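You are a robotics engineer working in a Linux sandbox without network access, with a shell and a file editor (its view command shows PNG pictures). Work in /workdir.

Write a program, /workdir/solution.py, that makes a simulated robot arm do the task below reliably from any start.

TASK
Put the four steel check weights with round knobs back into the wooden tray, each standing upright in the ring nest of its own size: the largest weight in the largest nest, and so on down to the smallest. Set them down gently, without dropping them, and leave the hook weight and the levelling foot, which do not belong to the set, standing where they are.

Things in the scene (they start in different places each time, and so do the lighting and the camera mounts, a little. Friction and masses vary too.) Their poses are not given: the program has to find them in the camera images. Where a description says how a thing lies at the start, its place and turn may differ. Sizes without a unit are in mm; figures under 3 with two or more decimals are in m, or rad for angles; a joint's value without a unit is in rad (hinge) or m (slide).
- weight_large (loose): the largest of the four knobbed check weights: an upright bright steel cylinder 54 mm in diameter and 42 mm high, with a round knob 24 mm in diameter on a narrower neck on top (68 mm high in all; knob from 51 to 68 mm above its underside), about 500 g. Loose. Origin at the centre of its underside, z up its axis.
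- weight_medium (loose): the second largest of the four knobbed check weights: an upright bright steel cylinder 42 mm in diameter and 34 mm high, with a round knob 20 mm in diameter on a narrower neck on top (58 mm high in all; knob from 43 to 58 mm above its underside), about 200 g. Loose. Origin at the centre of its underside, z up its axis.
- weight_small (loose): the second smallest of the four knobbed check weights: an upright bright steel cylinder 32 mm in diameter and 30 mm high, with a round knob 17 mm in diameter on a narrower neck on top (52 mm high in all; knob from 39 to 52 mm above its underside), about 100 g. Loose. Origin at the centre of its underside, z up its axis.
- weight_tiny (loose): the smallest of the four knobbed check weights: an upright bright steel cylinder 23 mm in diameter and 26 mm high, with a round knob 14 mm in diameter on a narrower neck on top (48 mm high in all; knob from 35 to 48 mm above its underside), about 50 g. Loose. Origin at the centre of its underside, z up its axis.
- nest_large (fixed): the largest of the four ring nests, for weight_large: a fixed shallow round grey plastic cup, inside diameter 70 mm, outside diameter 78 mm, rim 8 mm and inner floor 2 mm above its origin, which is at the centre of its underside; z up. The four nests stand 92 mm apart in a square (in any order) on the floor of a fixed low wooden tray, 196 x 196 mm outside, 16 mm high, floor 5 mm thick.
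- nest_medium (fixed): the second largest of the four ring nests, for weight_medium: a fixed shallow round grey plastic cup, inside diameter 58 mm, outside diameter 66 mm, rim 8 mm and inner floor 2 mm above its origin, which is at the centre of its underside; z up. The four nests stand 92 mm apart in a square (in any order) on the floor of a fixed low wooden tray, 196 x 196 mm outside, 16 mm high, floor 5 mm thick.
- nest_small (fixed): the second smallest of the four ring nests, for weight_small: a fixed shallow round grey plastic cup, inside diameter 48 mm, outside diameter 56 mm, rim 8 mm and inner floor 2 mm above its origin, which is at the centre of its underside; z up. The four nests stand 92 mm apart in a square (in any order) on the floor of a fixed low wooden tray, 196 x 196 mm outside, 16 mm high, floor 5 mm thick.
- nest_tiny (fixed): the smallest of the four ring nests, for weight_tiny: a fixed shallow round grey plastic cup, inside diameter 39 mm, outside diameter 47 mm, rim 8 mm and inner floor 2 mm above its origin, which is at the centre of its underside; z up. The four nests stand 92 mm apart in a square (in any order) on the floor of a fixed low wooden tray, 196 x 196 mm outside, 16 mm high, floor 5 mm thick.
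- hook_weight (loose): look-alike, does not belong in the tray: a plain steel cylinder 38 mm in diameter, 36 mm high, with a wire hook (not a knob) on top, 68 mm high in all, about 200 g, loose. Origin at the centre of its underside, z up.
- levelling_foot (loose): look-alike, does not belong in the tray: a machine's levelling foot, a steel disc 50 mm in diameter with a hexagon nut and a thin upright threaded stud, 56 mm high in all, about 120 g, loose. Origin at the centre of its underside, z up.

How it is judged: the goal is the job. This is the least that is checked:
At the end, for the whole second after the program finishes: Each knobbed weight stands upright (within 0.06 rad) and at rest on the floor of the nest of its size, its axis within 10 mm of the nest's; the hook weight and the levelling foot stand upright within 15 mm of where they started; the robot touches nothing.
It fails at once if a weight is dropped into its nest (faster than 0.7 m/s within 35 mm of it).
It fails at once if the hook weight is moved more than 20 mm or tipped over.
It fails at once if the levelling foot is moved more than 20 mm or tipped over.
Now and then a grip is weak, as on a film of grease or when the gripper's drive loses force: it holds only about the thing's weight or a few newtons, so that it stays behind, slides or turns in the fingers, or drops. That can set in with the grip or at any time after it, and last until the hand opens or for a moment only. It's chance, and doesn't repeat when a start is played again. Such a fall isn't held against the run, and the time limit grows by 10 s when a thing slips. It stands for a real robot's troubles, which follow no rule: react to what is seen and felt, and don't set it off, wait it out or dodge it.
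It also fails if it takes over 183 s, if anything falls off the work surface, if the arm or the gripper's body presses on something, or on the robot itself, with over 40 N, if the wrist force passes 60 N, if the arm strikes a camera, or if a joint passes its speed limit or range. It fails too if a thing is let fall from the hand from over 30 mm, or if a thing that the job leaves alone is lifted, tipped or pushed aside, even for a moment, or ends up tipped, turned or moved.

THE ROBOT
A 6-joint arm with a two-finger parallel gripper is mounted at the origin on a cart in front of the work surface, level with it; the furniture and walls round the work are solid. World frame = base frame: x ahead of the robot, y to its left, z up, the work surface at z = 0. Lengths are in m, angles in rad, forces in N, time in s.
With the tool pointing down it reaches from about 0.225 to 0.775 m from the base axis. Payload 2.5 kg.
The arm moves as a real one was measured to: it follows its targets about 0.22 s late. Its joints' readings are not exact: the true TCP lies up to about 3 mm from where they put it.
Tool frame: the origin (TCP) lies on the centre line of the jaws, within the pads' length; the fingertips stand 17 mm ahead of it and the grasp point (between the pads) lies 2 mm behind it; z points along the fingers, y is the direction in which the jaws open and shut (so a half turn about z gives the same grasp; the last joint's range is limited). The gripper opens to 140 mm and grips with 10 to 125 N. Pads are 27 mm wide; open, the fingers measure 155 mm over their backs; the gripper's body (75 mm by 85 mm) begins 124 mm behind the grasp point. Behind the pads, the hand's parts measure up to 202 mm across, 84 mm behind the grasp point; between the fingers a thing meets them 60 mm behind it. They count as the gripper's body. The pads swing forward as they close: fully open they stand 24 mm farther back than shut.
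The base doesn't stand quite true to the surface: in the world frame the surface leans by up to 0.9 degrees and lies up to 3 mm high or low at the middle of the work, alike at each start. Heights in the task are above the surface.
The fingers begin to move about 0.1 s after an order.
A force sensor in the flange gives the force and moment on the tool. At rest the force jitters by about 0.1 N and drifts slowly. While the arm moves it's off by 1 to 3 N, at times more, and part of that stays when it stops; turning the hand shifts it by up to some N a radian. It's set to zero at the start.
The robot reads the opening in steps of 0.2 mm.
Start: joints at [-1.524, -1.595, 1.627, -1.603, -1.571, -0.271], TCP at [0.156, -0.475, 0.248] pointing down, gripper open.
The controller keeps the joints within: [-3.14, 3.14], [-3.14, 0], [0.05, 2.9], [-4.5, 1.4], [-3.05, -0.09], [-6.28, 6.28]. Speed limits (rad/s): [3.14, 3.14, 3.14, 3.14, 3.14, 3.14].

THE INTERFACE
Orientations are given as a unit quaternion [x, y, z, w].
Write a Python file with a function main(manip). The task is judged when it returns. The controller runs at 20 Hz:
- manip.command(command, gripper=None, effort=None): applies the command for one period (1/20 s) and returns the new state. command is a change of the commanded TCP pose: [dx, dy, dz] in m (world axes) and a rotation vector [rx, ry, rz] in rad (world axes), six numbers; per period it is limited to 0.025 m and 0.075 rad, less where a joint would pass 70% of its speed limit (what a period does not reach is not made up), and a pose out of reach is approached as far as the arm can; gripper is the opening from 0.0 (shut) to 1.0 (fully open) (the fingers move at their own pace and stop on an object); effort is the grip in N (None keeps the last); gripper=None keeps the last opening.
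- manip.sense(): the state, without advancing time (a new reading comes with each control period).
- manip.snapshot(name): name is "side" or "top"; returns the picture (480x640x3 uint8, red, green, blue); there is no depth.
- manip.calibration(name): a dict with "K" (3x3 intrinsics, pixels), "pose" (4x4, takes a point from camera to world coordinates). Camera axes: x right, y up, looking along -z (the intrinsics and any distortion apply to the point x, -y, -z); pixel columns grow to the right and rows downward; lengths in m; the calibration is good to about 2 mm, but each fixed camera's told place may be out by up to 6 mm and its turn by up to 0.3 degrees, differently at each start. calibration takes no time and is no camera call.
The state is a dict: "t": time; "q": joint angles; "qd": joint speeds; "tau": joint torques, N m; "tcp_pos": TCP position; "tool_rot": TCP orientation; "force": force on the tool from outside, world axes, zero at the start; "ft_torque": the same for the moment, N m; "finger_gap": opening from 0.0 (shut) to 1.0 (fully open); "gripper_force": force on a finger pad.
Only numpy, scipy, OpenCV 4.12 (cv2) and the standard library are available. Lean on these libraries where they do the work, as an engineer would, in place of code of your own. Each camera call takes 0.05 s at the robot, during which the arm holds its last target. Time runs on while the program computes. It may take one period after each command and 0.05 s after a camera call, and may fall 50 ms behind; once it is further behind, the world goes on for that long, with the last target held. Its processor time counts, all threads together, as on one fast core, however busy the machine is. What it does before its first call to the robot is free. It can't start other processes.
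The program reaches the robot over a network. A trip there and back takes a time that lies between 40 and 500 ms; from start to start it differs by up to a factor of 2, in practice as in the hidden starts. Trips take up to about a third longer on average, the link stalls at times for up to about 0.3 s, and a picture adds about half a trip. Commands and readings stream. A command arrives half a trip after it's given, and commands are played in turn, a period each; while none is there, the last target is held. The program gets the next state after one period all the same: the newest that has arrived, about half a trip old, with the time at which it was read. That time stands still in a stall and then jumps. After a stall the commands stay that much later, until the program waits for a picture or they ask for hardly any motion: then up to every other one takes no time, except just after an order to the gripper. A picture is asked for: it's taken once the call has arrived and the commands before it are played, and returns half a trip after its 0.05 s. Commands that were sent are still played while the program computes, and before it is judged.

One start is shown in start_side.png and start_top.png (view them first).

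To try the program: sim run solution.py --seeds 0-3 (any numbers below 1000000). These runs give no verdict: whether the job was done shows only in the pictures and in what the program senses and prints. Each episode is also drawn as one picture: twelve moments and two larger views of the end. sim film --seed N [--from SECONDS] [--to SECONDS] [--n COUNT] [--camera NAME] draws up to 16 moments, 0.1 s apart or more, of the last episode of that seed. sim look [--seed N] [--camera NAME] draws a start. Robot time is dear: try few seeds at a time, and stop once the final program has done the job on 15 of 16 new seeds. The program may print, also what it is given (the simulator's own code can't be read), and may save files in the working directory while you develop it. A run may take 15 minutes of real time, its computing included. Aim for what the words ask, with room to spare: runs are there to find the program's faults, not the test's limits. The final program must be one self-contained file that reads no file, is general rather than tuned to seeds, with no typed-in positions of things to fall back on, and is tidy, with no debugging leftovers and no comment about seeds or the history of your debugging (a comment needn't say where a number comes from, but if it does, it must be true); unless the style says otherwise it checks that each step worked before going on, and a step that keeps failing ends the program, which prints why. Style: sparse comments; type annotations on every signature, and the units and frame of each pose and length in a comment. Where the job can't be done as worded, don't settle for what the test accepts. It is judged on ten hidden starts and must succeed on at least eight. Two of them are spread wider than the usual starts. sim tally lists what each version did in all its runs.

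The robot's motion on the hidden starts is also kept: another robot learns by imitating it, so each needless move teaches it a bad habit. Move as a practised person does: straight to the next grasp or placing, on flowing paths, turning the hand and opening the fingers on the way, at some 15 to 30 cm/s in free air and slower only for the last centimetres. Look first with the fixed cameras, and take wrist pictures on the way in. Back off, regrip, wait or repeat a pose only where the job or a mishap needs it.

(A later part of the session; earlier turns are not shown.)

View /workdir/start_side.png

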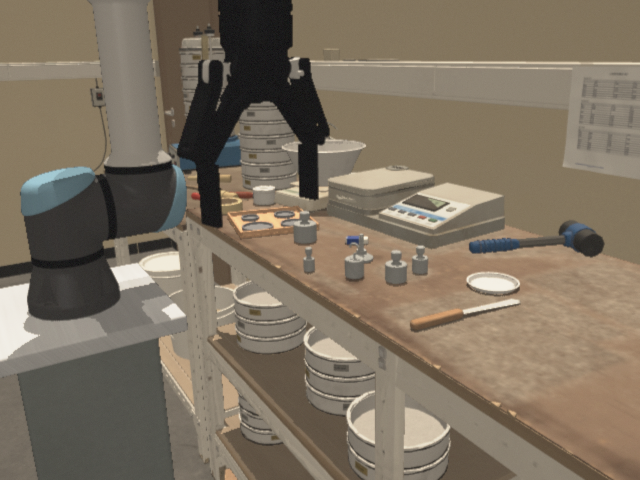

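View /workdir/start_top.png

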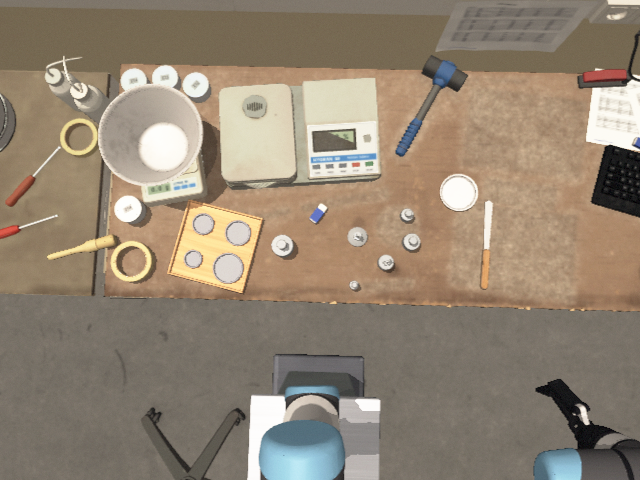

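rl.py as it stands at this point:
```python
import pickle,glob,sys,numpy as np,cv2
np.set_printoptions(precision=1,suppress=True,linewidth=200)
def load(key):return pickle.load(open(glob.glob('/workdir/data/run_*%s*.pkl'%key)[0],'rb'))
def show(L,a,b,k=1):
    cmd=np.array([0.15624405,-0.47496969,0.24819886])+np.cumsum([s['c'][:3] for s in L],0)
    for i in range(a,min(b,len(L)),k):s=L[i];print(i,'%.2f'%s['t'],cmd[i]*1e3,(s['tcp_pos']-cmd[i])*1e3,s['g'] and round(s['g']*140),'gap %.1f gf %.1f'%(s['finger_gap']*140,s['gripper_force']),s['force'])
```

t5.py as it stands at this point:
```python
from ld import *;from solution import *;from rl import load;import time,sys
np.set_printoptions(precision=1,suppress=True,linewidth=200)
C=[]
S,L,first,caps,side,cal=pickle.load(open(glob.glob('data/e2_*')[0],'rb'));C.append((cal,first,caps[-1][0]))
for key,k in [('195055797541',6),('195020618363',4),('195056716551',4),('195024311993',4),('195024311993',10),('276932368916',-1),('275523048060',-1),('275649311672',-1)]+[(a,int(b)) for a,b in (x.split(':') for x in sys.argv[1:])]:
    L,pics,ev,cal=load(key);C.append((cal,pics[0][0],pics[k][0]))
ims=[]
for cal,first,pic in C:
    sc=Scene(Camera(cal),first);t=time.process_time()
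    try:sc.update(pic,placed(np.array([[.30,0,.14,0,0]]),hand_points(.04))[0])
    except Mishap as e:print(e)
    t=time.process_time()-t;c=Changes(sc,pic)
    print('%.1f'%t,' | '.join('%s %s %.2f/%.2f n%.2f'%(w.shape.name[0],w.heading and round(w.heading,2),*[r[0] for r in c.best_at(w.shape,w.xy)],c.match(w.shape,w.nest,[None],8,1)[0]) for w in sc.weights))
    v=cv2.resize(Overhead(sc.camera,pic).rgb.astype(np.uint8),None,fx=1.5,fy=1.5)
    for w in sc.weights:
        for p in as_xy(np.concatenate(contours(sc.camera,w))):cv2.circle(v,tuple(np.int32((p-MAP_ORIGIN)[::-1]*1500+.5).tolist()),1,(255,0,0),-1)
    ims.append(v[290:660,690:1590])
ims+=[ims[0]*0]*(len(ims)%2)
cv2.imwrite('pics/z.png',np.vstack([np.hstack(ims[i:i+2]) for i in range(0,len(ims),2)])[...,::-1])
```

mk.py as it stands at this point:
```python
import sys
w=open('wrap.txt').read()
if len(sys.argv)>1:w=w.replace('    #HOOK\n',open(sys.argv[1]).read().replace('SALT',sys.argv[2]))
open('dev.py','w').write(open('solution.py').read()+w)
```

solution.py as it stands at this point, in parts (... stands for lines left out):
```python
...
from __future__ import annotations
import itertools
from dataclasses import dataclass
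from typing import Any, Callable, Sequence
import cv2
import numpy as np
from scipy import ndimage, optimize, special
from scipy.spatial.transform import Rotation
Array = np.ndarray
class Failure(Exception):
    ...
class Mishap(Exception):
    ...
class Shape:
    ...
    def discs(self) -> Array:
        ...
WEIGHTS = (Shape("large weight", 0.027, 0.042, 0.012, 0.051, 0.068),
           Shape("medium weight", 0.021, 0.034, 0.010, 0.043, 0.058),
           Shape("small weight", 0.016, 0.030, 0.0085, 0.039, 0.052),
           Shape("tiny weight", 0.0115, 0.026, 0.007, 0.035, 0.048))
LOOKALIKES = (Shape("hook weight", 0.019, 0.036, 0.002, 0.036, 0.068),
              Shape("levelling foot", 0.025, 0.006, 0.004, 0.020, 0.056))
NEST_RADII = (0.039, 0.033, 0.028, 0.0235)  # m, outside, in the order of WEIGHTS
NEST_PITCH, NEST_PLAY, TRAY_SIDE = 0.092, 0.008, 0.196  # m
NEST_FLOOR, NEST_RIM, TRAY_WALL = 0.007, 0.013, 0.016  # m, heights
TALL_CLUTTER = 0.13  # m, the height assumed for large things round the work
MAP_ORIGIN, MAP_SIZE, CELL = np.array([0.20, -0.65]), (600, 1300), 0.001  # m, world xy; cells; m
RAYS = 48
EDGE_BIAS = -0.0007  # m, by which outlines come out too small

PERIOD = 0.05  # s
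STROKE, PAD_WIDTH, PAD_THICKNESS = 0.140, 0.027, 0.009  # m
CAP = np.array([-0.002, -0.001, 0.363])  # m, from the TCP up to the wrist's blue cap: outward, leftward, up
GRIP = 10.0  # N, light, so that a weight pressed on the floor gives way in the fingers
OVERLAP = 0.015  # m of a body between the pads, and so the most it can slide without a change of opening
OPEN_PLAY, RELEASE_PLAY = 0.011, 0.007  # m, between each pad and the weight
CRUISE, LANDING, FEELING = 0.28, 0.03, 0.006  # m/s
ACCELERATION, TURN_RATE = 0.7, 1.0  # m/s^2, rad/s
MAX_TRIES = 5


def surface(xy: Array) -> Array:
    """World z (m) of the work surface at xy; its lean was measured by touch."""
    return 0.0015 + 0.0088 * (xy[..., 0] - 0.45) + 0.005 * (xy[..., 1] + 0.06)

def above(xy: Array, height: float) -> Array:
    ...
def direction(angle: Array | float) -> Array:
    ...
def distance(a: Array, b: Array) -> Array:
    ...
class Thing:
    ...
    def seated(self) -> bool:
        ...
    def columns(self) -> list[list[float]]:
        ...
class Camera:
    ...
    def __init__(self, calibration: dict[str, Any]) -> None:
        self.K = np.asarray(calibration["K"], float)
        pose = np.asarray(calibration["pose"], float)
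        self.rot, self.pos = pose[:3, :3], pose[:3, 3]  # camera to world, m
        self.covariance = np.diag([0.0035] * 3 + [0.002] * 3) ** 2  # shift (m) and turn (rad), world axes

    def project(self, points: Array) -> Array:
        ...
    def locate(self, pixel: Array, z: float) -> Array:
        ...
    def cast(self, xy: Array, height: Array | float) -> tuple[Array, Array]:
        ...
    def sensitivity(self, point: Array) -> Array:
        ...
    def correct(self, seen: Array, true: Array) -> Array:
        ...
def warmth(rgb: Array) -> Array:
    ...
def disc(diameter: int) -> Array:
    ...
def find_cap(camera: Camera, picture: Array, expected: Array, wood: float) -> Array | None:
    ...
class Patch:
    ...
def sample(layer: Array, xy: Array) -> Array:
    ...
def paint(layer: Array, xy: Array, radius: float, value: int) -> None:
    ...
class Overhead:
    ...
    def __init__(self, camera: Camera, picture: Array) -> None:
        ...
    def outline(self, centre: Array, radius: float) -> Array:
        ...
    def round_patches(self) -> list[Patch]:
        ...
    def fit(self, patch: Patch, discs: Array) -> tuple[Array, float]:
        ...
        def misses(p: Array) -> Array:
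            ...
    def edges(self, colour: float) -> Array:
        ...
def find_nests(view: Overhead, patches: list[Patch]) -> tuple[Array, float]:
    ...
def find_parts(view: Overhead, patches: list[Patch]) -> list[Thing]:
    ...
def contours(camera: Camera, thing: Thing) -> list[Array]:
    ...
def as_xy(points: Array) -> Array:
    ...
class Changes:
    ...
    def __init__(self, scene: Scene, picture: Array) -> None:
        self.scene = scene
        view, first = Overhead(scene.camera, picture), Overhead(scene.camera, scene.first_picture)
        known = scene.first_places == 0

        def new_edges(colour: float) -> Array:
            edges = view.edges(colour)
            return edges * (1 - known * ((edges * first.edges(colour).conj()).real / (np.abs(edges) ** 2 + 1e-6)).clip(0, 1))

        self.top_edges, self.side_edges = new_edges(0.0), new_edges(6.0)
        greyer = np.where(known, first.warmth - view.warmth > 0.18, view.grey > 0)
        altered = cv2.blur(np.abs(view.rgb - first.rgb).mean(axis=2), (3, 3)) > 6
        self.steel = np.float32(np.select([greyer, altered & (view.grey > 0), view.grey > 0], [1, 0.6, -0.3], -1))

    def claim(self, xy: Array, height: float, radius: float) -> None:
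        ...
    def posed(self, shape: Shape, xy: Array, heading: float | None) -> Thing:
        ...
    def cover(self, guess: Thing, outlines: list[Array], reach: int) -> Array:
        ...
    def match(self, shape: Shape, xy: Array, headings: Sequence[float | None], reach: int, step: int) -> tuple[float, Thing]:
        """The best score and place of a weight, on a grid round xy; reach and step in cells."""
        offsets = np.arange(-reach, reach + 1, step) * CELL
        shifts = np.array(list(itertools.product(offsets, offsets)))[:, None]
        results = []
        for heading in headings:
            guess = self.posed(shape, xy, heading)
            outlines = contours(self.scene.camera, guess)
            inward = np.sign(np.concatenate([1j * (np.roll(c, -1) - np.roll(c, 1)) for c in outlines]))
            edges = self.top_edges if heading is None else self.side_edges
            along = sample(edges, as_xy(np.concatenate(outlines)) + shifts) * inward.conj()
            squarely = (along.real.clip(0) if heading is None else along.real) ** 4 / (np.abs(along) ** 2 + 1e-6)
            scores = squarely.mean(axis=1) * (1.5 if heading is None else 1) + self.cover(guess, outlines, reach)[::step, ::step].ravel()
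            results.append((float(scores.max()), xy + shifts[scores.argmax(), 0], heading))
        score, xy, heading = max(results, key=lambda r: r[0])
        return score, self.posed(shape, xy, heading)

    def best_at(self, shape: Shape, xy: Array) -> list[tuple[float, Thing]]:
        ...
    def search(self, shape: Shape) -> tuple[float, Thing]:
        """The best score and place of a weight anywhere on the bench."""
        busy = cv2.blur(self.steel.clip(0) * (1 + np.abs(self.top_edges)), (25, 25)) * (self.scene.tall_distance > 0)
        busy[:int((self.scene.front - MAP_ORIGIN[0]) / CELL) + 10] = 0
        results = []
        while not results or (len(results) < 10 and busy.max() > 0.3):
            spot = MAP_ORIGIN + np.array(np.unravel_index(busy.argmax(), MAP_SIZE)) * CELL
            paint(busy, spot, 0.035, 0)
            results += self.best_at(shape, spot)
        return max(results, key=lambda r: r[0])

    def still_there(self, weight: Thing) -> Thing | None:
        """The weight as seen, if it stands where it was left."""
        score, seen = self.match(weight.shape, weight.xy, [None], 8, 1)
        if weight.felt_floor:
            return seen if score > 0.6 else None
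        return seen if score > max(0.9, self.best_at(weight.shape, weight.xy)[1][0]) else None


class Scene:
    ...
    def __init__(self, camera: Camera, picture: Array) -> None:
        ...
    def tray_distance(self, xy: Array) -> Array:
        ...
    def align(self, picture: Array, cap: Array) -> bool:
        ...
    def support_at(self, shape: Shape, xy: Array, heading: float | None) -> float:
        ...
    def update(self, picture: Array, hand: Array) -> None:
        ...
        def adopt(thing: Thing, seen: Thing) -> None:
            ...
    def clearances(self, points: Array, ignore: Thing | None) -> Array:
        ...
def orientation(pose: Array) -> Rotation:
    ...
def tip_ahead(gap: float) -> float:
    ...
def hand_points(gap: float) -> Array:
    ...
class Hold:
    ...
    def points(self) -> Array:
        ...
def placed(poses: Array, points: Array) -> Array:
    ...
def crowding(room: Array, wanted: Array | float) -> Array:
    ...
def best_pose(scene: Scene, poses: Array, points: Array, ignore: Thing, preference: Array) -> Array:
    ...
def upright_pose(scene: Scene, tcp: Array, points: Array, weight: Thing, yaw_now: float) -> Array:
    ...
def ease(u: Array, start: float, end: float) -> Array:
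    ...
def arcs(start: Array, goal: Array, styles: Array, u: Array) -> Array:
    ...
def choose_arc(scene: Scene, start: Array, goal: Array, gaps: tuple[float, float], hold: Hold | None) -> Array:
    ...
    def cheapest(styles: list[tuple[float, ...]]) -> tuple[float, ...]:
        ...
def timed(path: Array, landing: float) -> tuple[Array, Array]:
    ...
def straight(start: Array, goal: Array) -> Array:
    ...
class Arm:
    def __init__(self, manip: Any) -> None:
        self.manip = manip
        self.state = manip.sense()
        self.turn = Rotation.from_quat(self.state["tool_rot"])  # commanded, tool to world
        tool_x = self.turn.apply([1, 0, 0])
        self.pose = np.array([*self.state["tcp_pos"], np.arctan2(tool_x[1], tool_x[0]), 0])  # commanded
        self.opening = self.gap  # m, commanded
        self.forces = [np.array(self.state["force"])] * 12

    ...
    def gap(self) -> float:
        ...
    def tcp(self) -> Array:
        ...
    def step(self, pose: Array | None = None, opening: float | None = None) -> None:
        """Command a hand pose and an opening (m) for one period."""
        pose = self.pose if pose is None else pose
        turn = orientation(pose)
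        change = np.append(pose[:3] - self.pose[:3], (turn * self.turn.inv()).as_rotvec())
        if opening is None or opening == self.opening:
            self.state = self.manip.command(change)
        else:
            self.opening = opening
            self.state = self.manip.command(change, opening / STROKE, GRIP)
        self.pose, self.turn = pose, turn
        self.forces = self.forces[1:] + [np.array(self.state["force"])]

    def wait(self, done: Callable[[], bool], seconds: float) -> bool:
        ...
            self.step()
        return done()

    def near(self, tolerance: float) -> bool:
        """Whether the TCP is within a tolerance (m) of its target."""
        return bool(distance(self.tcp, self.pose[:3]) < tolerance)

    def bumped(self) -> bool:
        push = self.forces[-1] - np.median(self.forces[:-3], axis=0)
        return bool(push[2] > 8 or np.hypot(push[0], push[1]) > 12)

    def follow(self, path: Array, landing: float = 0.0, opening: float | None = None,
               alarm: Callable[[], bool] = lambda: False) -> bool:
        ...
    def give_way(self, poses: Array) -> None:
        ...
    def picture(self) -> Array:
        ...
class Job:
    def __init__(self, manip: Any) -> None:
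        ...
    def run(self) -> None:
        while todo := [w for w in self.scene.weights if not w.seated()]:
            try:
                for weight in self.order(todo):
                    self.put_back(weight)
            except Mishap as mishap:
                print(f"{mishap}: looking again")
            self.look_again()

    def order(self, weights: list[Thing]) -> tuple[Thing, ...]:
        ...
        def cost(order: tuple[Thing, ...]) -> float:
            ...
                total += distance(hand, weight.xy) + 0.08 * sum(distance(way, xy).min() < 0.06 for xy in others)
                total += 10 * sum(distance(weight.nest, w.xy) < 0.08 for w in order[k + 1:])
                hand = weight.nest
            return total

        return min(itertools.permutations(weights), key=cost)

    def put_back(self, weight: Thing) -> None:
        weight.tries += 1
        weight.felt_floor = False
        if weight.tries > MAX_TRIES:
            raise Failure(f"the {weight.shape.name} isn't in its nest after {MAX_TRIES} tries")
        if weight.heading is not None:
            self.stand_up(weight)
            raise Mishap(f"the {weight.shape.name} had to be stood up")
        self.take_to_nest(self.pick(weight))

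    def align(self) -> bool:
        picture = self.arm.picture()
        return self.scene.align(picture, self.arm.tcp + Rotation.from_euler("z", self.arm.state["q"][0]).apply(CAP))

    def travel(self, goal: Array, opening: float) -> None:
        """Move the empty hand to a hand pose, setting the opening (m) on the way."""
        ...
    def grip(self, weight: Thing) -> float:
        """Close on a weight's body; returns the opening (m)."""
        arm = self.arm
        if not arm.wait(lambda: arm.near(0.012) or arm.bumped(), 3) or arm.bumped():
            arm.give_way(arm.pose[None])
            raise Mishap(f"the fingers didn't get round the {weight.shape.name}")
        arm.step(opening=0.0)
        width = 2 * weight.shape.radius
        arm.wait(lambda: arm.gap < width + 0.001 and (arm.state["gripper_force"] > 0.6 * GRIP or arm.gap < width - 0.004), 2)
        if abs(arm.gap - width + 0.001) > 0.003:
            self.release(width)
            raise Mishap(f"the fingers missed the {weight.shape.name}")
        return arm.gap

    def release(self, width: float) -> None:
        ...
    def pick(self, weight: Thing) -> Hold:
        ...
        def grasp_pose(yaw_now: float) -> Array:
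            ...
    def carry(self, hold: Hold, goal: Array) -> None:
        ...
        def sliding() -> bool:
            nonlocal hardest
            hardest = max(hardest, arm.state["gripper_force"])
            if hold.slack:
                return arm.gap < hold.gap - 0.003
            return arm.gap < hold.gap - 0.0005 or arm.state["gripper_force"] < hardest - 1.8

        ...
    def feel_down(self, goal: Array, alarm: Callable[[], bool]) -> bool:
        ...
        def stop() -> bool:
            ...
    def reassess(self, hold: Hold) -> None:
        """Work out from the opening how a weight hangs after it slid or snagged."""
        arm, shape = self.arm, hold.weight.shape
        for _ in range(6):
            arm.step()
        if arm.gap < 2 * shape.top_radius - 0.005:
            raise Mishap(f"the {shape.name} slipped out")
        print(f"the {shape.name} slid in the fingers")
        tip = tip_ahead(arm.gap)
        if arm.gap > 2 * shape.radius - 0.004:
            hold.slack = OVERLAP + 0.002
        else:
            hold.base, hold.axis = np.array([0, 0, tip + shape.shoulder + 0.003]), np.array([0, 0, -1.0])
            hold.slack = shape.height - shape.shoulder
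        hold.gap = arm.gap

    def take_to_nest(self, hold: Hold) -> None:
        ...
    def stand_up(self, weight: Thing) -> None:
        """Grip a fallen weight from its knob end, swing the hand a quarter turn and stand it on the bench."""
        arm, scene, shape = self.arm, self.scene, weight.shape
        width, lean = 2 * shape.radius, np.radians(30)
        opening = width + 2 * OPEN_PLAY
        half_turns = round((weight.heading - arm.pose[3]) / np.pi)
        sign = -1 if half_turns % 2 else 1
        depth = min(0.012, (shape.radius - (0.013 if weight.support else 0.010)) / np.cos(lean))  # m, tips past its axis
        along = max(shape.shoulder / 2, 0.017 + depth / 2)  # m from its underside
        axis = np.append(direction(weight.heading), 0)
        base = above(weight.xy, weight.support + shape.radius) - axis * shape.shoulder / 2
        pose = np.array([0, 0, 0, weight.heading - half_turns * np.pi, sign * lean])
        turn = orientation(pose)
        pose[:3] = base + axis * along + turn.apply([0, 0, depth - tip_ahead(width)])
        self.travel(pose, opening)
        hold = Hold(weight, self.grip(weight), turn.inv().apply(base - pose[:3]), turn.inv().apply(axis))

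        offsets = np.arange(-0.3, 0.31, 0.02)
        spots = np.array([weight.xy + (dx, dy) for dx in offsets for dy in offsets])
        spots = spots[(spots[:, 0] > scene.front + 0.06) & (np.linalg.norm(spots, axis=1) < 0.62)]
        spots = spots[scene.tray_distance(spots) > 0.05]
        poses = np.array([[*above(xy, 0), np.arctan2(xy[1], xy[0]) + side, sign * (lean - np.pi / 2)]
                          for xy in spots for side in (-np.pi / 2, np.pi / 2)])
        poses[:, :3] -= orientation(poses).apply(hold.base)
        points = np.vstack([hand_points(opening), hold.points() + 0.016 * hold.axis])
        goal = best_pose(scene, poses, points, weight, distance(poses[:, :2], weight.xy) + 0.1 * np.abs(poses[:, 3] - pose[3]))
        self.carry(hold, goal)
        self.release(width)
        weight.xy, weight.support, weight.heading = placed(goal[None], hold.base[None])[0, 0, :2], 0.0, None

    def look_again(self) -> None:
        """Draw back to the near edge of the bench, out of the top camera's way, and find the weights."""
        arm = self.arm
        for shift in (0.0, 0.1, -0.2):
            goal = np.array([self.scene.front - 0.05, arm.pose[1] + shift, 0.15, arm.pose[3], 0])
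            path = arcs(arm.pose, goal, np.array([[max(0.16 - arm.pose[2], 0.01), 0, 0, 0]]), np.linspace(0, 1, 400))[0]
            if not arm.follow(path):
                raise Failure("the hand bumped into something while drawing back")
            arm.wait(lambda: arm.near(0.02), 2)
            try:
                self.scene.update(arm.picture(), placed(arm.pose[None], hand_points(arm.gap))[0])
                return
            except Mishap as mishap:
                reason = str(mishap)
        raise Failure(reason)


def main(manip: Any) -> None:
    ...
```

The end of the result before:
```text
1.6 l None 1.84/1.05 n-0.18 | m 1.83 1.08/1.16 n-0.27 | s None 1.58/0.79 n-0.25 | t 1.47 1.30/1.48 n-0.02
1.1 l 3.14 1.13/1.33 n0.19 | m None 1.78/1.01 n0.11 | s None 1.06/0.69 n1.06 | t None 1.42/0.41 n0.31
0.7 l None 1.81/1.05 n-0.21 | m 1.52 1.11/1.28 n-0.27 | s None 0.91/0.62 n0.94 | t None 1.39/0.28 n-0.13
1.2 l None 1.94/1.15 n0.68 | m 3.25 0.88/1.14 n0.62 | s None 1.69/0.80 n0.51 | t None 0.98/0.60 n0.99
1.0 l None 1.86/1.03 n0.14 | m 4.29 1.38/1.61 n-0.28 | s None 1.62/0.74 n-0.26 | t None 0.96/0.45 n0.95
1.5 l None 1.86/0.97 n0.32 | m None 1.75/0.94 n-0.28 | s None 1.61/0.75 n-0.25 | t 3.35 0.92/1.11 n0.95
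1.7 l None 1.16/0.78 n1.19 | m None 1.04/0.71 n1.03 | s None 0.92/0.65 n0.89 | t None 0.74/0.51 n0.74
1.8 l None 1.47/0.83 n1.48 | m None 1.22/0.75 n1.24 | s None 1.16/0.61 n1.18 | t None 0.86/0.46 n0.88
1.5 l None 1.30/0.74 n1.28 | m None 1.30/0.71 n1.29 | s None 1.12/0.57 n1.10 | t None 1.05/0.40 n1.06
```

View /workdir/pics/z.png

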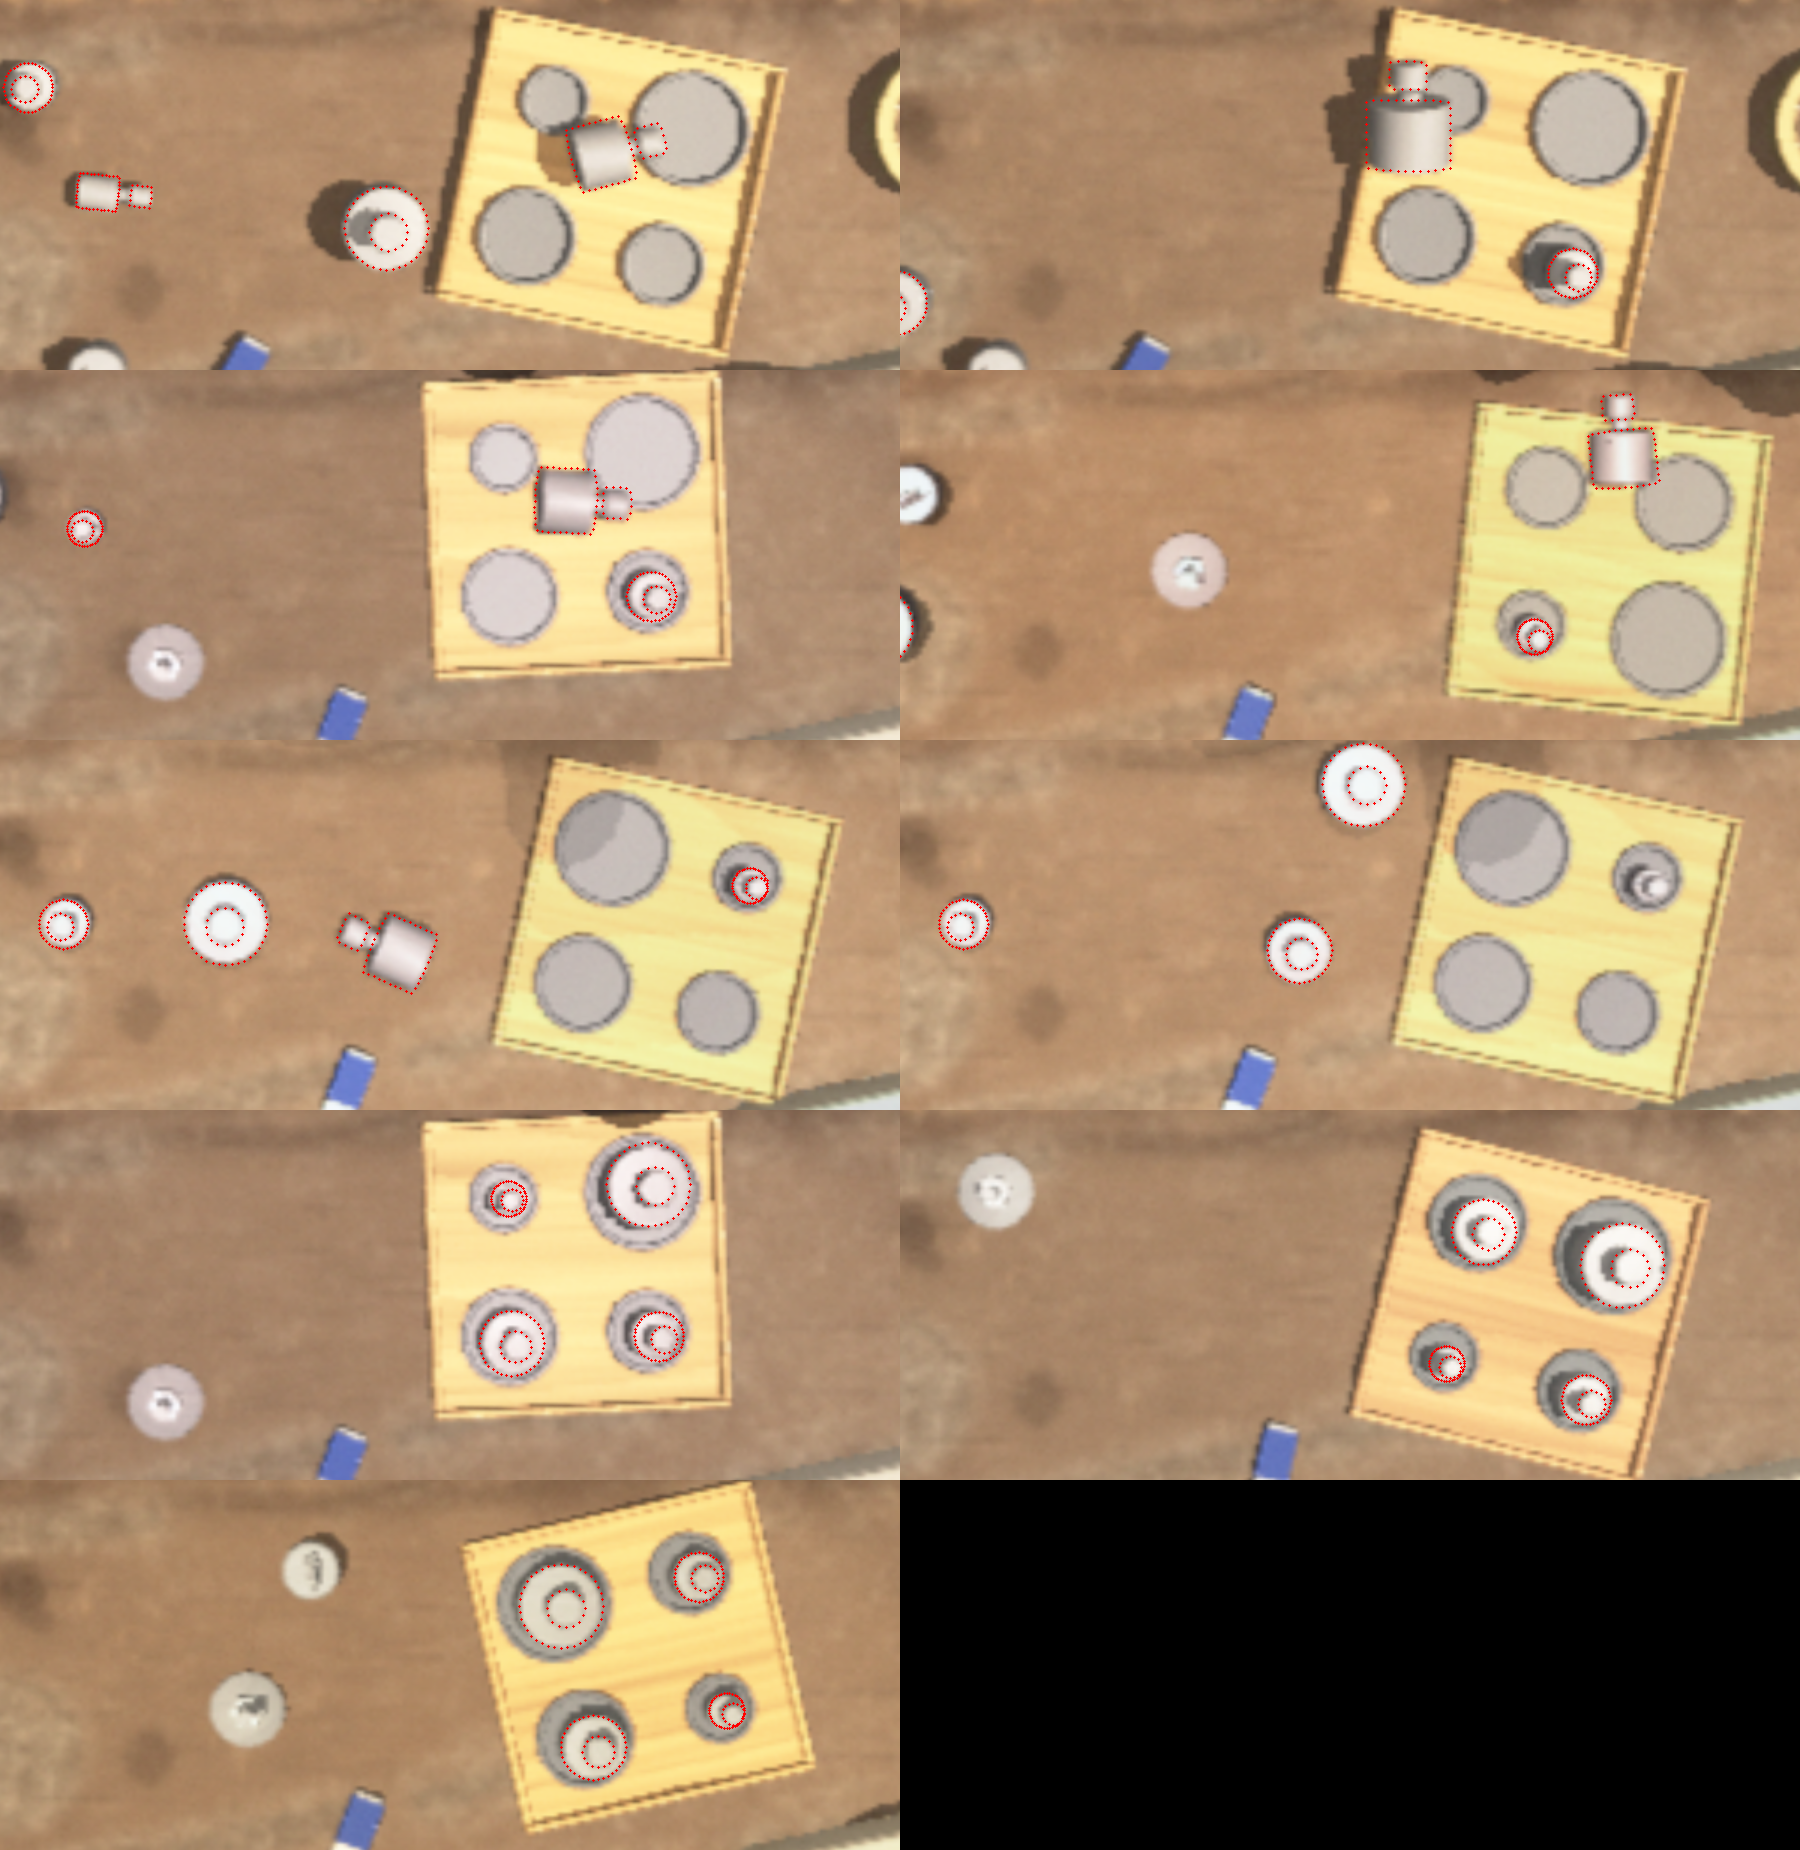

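```bash
cd /workdir; python3 - <<'E'
from solution import *;from rl import load
L,pics,ev,cal=load('195024311993');sc=Scene(Camera(cal),pics[0][0]);print(pics[10][1]['tcp_pos']*1e3,[t.xy*1e3 for t in sc.things]);sc.update(pics[10][0],np.zeros((0,3)));print(sc.weights[3].xy*1e3)
c=Changes(sc,pics[10][0]);cv2.imwrite('pics/z.png',np.vstack([Overhead(sc.camera,pics[10][0]).rgb[...,::-1],np.dstack([(c.steel+1)*127]*3)]))
print(ev);from rl import show
i=[e[1] for e in ev if e[0]=='reassess'][0];show(L,i-34,i+8)
E
```

View /workdir/pics/z.png

```text
[327.  205.9 150. ] [array([510.8, -38.8]), array([548.6,  94. ]), array([ 512.2, -143.8]), array([ 448.6, -141. ]), array([ 517.7, -278.2]), array([ 434.6, -291.9])]
[370. 266.]
[('pick', 0, 0.7083), ('grip', 66, 4.3667), ('carry', 84, 5.2583), ('release', 148, 8.875), ('pick', 149, 8.925), ('grip', 188, 10.875), ('look_again', 249, 13.9083), ('stand_up', 282, 17.075), ('grip', 327, 19.3), ('carry', 342, 20.0667), ('release', 405, 23.2083), ('look_again', 414, 23.625), ('pick', 461, 26.8667), ('grip', 494, 28.525), ('carry', 509, 29.2417), ('reassess', 525, 30.05), ('look_again', 531, 30.3417), ('pick', 563, 33.4333), ('grip', 593, 34.9083), ('look_again', 665, 38.525), ('pick', 693, 41.5), ('grip', 719, 42.8083), ('carry', 735, 43.6333), ('release', 776, 45.675), ('pick', 783, 46.0167), ('grip', 816, 47.65), ('carry', 833, 48.5167), ('release', 876, 50.6583), ('pick', 884, 51.0417), ('grip', 929, 53.3167), ('carry', 945, 54.075), ('release', 1013, 57.4917), ('look_again', 1020, 57.8833)]
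491 28.41 [514.4 -39.5  45.2] [-17.   11.   65.2] None gap 76.0 gf 0.0 [9.2 4.8 2. ]
492 28.44 [514.4 -39.5  44.1] [-13.7   8.9  61.9] None gap 76.0 gf 0.0 [9.4 5.2 0.5]
493 28.52 [514.4 -39.5  43.7] [-7.5  4.9 49.5] None gap 76.0 gf 0.0 [8.4 4.4 0.6]
494 28.56 [514.4 -39.5  43.7] [-5.7  3.8 44. ] None gap 76.0 gf 0.0 [8.4 4.7 0.9]
495 28.59 [514.4 -39.5  43.7] [-4.3  2.9 38.4] None gap 76.0 gf 0.0 [ 8.7  5.2 -0.1]
496 28.65 [514.4 -39.5  43.7] [-2.5  1.7 29.1] None gap 76.0 gf 0.0 [8.3 4.2 0.8]
497 28.70 [514.4 -39.5  43.7] [-1.6  1.1 21.9] None gap 76.0 gf 0.0 [8.2 4.2 0.1]
498 28.77 [514.4 -39.5  43.7] [-0.9  0.6 14.2] None gap 76.0 gf 0.0 [ 8.2  5.1 -0.1]
499 28.82 [514.4 -39.5  43.7] [-0.6  0.4  9.8] None gap 76.0 gf 0.0 [ 8.8  4.8 -0.9]
500 28.87 [514.4 -39.5  43.7] [-0.5  0.3  6.5] 0.0 gap 76.0 gf 0.0 [ 8.3  4.7 -0.1]
501 28.88 [514.4 -39.5  43.7] [-0.4  0.2  5.7] None gap 76.0 gf 0.0 [8.5 4.7 0.1]
502 28.93 [514.4 -39.5  43.7] [-0.2  0.1  3.8] None gap 76.0 gf 0.0 [8.  5.2 0.4]
503 29.00 [514.4 -39.5  43.7] [-0.2  0.1  2.1] None gap 76.0 gf 0.0 [ 8.5  5.4 -0. ]
504 29.05 [514.4 -39.5  43.7] [-0.1  0.1  1.4] None gap 76.0 gf 0.0 [8.5 5.3 0.3]
505 29.10 [514.4 -39.5  43.7] [-0.1  0.   0.9] None gap 76.0 gf 0.0 [8.7 5.7 0.5]
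506 29.15 [514.4 -39.5  43.7] [-0.   0.   0.6] None gap 71.9 gf 0.0 [ 8.6  5.8 -0.2]
507 29.20 [514.4 -39.5  43.7] [0.  0.  0.4] None gap 60.0 gf 4.7 [19.2  8.3  6.3]
508 29.24 [514.4 -39.5  43.7] [ 0.3 -0.1  0.6] None gap 53.2 gf 10.9 [ 5.2  5.2 10.2]
509 29.29 [514.4 -39.5  44. ] [ 0.3 -0.1  0.3] None gap 53.2 gf 10.9 [7.  5.6 8.4]
510 29.38 [514.4 -39.5  45.2] [ 0.3 -0.1 -0.8] None gap 53.2 gf 10.9 [6.5 5.8 9.4]
511 29.43 [514.4 -39.5  47.8] [ 0.3 -0.1 -3.6] None gap 53.2 gf 10.6 [9.9 4.9 0.1]
512 29.48 [514.2 -39.4  52.1] [ 0.4 -0.2 -8.1] None gap 53.2 gf 10.7 [9.8 5.1 0.5]
513 29.52 [513.7 -39.   57.9] [  0.9  -0.6 -14. ] None gap 53.2 gf 10.7 [9.6 4.8 0.5]
514 29.55 [512.5 -37.9  64.1] [  2.2  -1.6 -20.1] None gap 53.2 gf 10.7 [9.8 4.9 0.7]
515 29.57 [510.4 -36.   69.7] [  4.3  -3.6 -25.7] None gap 53.2 gf 10.7 [9.6 4.7 0.6]
516 29.67 [507.1 -32.8  74.3] [  7.4  -6.7 -30.2] None gap 53.2 gf 10.5 [ 9.2  4.5 -1.7]
517 29.71 [502.6 -28.   78.3] [ 11.8 -11.5 -33.7] None gap 53.2 gf 10.4 [ 9.5  4.8 -1.5]
518 29.76 [496.9 -21.5  81.8] [ 17.5 -17.9 -36.1] None gap 53.2 gf 10.1 [ 9.1  4.2 -1.6]
519 29.77 [490.2 -13.1  84.8] [ 24.1 -26.3 -38.5] None gap 53.2 gf 10.1 [ 9.3  4.5 -1.6]
520 29.81 [483.1  -3.1  87.4] [ 31.2 -36.3 -39.7] None gap 53.2 gf 10.1 [ 9.7  4.7 -1.9]
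521 29.93 [475.9   8.2  89.7] [ 37.4 -46.7 -33.4] None gap 52.5 gf 10.1 [ 9.8  3.9 -1.3]
522 29.97 [470.9  16.2  91.4] [ 41.7 -53.8 -31.1] None gap 44.8 gf 0.0 [9.  2.7 1.1]
523 30.00 [468.1  20.7  92.3] [ 43.2 -57.2 -29. ] None gap 31.5 gf 6.8 [-2.8  1.6  4.2]
524 30.05 [467.   22.4  92.6] [ 41.8 -56.4 -24.9] None gap 22.9 gf 12.9 [17.   4.3  0.5]
525 30.08 [467.   22.4  92.6] [ 39.8 -54.2 -21.9] None gap 22.9 gf 11.9 [ 9.1  3.5 -1.7]
526 30.13 [467.   22.4  92.6] [ 35.7 -49.6 -17.9] None gap 22.9 gf 10.4 [ 9.1  3.2 -0.6]
527 30.22 [467.   22.4  92.6] [ 27.2 -38.4 -11.9] None gap 6.2 gf 0.0 [ 9.1  4.6 -0.2]
528 30.24 [467.   22.4  92.6] [ 24.4 -34.6 -10.3] None gap 1.1 gf 0.0 [9.4 4.4 0.4]
529 30.29 [467.   22.4  92.6] [ 18.8 -26.7  -7.5] None gap 0.0 gf 0.0 [ 7.7  5.2 -0. ]
530 30.34 [467.   22.4  92.6] [ 13.8 -19.4  -5.2] None gap 0.0 gf 0.0 [ 7.7  6.2 -0.3]
531 30.41 [467.   22.4  93. ] [  8.6 -11.9  -3.3] None gap 0.0 gf 0.0 [ 7.7  5.4 -0.7]
532 30.46 [467.   22.4  94.1] [ 5.9 -8.  -3.4] None gap 0.0 gf 0.0 [ 8.4  5.5 -0.2]
[ WARN:0@2.122] global loadsave.cpp:1063 imwrite_ Unsupported depth image for selected encoder is fallbacked to CV_8U.
```

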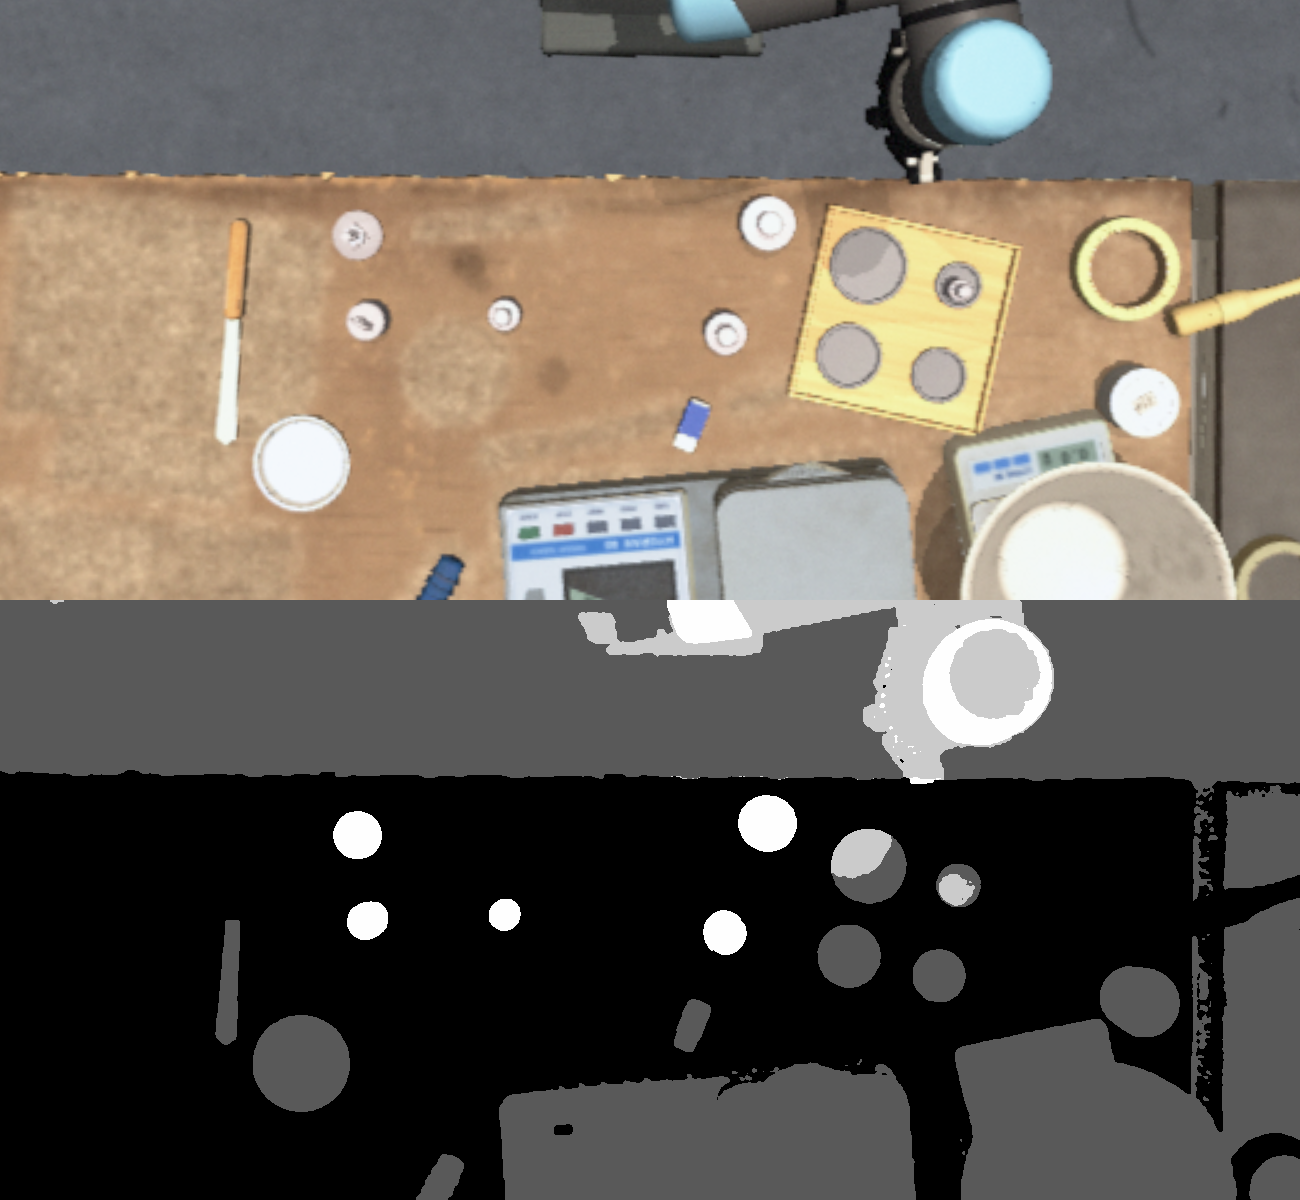

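```bash
cd /workdir; python3 - <<'E'
s=open('solution.py').read()
def rep(a,b):
    global s
    assert s.count(a)==1,(s.count(a),a);s=s.replace(a,b)
rep("(1.5 if heading is None else 1)","(1.3 if heading is None else 1)")
rep("""[1, 0.6, -0.3], -1))
""","""[1, 0.6, -0.3], -1))
        self.steel[:int((scene.front - MAP_ORIGIN[0]) / CELL)] = -0.3
""")
rep("        busy[:int((self.scene.front - MAP_ORIGIN[0]) / CELL) + 10] = 0\n","")
rep("""        if weight.felt_floor:
            return seen if score > 0.6 else None
        return seen if score > max(0.9, self.best_at(weight.shape, weight.xy)[1][0]) else None
""","""        if weight.felt_floor:
            return seen if score > 0.45 else None
        return seen if score > max(0.6 if weight.support else 1.0, self.best_at(weight.shape, weight.xy)[1][0]) else None
""")
rep("""        self.rot, self.pos = pose[:3, :3], pose[:3, 3]  # camera to world, m
        self.covariance = np.diag([0.0035] * 3 + [0.002] * 3) ** 2""","""        self.rot = Rotation.from_euler("z", ARM_TWIST).as_matrix() @ pose[:3, :3]  # camera to world
        self.pos = pose[:3, 3]  # m, world
        self.covariance = np.diag([0.0035] * 3 + [0.002, 0.002, 0.003]) ** 2""")
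rep("GRIP = 10.0","ARM_TWIST = 0.0045  # rad about world z, from the cameras' world to that of the joint readings\nGRIP = 10.0")
rep("""        arm.wait(lambda: arm.gap < width + 0.001 and (arm.state["gripper_force"] > 0.6 * GRIP or arm.gap < width - 0.004), 2)
        if abs(arm.gap - width + 0.001) > 0.003:
""","""        arm.wait(lambda: arm.gap < width - 0.004 or arm.gripping(), 2.5)
        if not -0.004 < arm.gap - width < (0.002 if weight.heading is None else 0.008):
""")
rep("""    def bumped(self)""","""    def gripping(self) -> bool:
        \"\"\"Whether the fingers have come to rest on something.\"\"\"
        before, now = self.previous, self.state
        at_rest = now["t"] > before["t"] and abs(now["finger_gap"] - before["finger_gap"]) * STROKE < 0.0003
        return bool(at_rest and now["gripper_force"] > 0.6 * GRIP)

    def bumped(self)""")
rep("        self.state = manip.sense()\n        self.turn","        self.state = self.previous = manip.sense()\n        self.turn")
rep("        if opening is None or opening == self.opening:","        self.previous = self.state\n        if opening is None or opening == self.opening:")
rep("hardest - 1.8","hardest - 1.5")
rep("""        hold = Hold(weight, self.grip(weight), turn.inv().apply(base - pose[:3]), turn.inv().apply(axis))
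""","""        hold = Hold(weight, self.grip(weight), turn.inv().apply(base + 0.002 * axis - pose[:3]), turn.inv().apply(axis), 0.008)
""")
rep("""                for weight in self.order(todo):
                    self.put_back(weight)
""","""                for weight in self.order(todo):
                    self.count_try(weight)
                    if weight.heading is not None:
                        self.stand_up(weight)
                        break
                    self.take_to_nest(self.pick(weight))
""")
a=s.index("    def put_back(");b=s.index("    def align(self) -> bool")
s=s[:a]+'''    def count_try(self, weight: Thing) -> None:
        weight.tries += 1
        weight.felt_floor = False
        if weight.tries > MAX_TRIES:
            raise Failure(f"the {weight.shape.name} isn't in its nest after {MAX_TRIES} tries")

'''+s[b:]
rep("MAX_TRIES = 5","MAX_TRIES = 6")
rep("for shift in (0.0, 0.1, -0.2):","for shift in (0.0, -0.15):")
rep("""            hold.slack = OVERLAP + 0.002
""","""            hold.slack = max(hold.slack, OVERLAP + 0.002)
""")
open('solution.py','w').write(s)
E
python3 t5.py; python3 mk.py hook_drop.txt 0; sim run dev.py --seeds 2-5 | grep -v "near.*False True"
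```

```text
1.7 l None 1.70/1.04 n-0.18 | m 1.83 1.02/1.15 n-0.27 | s None 1.44/0.79 n-0.25 | t 1.52 1.20/1.48 n-0.02
1.1 l 3.14 1.09/1.34 n0.20 | m None 1.63/1.02 n0.10 | s None 0.97/0.68 n0.99 | t None 1.27/0.39 n0.31
0.8 l None 1.65/1.04 n-0.21 | m 1.52 1.05/1.29 n-0.27 | s None 0.87/0.61 n0.89 | t None 1.20/0.27 n-0.14
1.2 l None 1.83/1.16 n0.68 | m 3.25 0.79/1.14 n0.62 | s None 1.47/0.81 n0.51 | t None 0.91/0.61 n0.93
1.0 l None 1.70/1.02 n0.13 | m 4.34 1.27/1.60 n-0.28 | s None 1.45/0.71 n-0.25 | t None 0.89/0.45 n0.87
1.6 l None 1.72/0.99 n0.31 | m None 1.61/0.95 n-0.28 | s None 1.44/0.72 n-0.25 | t None 0.90/0.43 n0.88
1.7 l None 1.08/0.78 n1.08 | m None 0.97/0.69 n0.96 | s None 0.86/0.66 n0.84 | t None 0.69/0.52 n0.67
1.9 l None 1.37/0.83 n1.34 | m None 1.14/0.74 n1.18 | s None 1.08/0.63 n1.08 | t None 0.81/0.46 n0.79
1.5 l None 1.21/0.75 n1.21 | m None 1.21/0.71 n1.21 | s None 1.03/0.60 n1.03 | t None 0.99/0.42 n0.95
seed 2: ran (58.73 s, 3.17 s of it while the program computed)
  peaks (forces smoothed over 0.04 s; joint_speed as a share of its limit): {'wrist_N': 24.8, 'joint_speed': 0.32}
  printed:
    399609389749.pkl
    cap [ 445. -200.  471.] [-2.4  0.9]
    cap [563. 250. 405.] [-1.4 -1.9]
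    INJECTED drop large weight
    dropped: looking again
      near large weight False False -0.97 [  79.  -248.7]
      near small weight True True 1.01 [-1.  2.]
      search large weight 1.41 [533. 183.] None
    INJECTED drop large weight
    dropped: looking again
      near large weight False False 0.61 [ 51.6 -76.7]
      near small weight True True 1.00 [-1.  2.]
      search large weight 1.24 [511. 203.] 5.335987755982988
      near small weight True True 1.02 [-1.  2.]
    the tiny weight slid in the fingers
      near large weight True True 1.27 [-1. -1.]
      near medium weight True True 0.98 [0. 0.]
      near small weight True True 1.01 [-1.  2.]
    all four weights stand in their nests
seed 3: ran (57.03 s, 2.86 s of it while the program computed)
  peaks (forces smoothed over 0.04 s; joint_speed as a share of its limit): {'wrist_N': 12.09, 'joint_speed': 0.35}
  printed:
    399473208357.pkl
    cap [ 465. -356.  470.] [-1.9  5.1]
    cap [534. 244. 405.] [2.8 0. ]
    INJECTED drop medium weight
    dropped: looking again
      near medium weight False False -0.88 [   6.6 -125.2]
      near small weight True True 0.94 [-1. -3.]
      search medium weight 1.14 [531. 197.] 2.1443951023931955
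    INJECTED drop large weight
    dropped: looking again
      near large weight False False -0.98 [  27.5 -443.4]
      near medium weight False False 1.08 [-14.8  45.7]
      near small weight True True 0.93 [-1. -2.]
      search large weight 1.64 [424.  28.] None
      search medium weight 1.14 [530. 195.] 2.0943951023931953
      near large weight True True 1.05 [ 3. -2.]
      near small weight True True 0.84 [-7. -2.]
      near large weight True True 1.05 [ 3. -2.]
      near medium weight True True 0.97 [ 0. -2.]
      near small weight True True 0.87 [-6. -2.]
      near tiny weight True True 0.73 [-1. -1.]
    all four weights stand in their nests
seed 4: stopped at 36.63 s: the arm or the gripper's body pressed on something with over 40 N (gripper body on weight_large_c0) (36.63 s, 2.33 s of it while the program computed)
  peaks (forces smoothed over 0.04 s; joint_speed as a share of its limit): {'wrist_N': 51.99, 'joint_speed': 0.45}
  printed:
    399577704471.pkl
    cap [ 446. -141.  469.] [ 6.  -2.6]
    cap [487. 302. 403.] [-1.1  3.2]
    INJECTED drop medium weight
    dropped: looking again
      near medium weight False False -0.35 [ -13.2 -111.1]
      near tiny weight True True 1.02 [ 0. -5.]
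      search medium weight 1.56 [539.  62.] 4.45058959258554
    the medium weight slipped out: looking again
      near medium weight False False 1.31 [ -23.2 -136.2]
      near tiny weight True True 1.02 [ 0. -5.]
      search medium weight 1.59 [536.  63.] 4.45058959258554
seed 5: ran (70.03 s, 4.12 s of it while the program computed)
  peaks (forces smoothed over 0.04 s; joint_speed as a share of its limit): {'wrist_N': 19.65, 'joint_speed': 0.29}
  printed:
    399506367385.pkl
    cap [ 512. -354.  469.] [ 3.1 -0.7]
    cap [562. 228. 401.] [-1.5  1.2]
    INJECTED drop medium weight
    dropped: looking again
      near medium weight False False -0.85 [  -0.1 -267.7]
      near tiny weight True True 0.94 [-1. -4.]
      search medium weight 0.80 [559. 309.] 0.9853981633974482
    INJECTED drop small weight
    dropped: looking again
      near medium weight False False -0.30 [ 79.6 -14.5]
      near small weight False False -0.81 [  27.  -494.8]
      near tiny weight True True 0.96 [-1. -4.]
      search medium weight 0.78 [472. 236.] None
      search small weight 1.52 [485. -29.] None
    the small weight slid in the fingers
      near large weight True True 1.35 [ 0. -3.]
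      near tiny weight True True 0.97 [-1. -4.]
    the fingers missed the medium weight: looking again
      near large weight True True 1.37 [ 0. -2.]
      near tiny weight True True 0.96 [-1. -4.]
    the fingers missed the medium weight: looking again
      near large weight True True 1.38 [ 0. -3.]
      near tiny weight True True 0.96 [-1. -4.]
    the fingers missed the medium weight: looking again
      near large weight True True 1.38 [ 0. -2.]
      near tiny weight True True 0.95 [-1. -4.]
    the fingers missed the medium weight: looking again
      near large weight True True 1.38 [ 0. -3.]
      near tiny weight True True 0.95 [-1. -4.]
    stopped: the medium weight isn't in its nest after 6 tries
seed 2 drawn, picture: /workdir/pics/film_40_2.png
seed 3 drawn, picture: /workdir/pics/film_40_3.png
seed 4 drawn, picture: /workdir/pics/film_40_4.png
seed 5 drawn, picture: /workdir/pics/film_40_5.png
4 run
```

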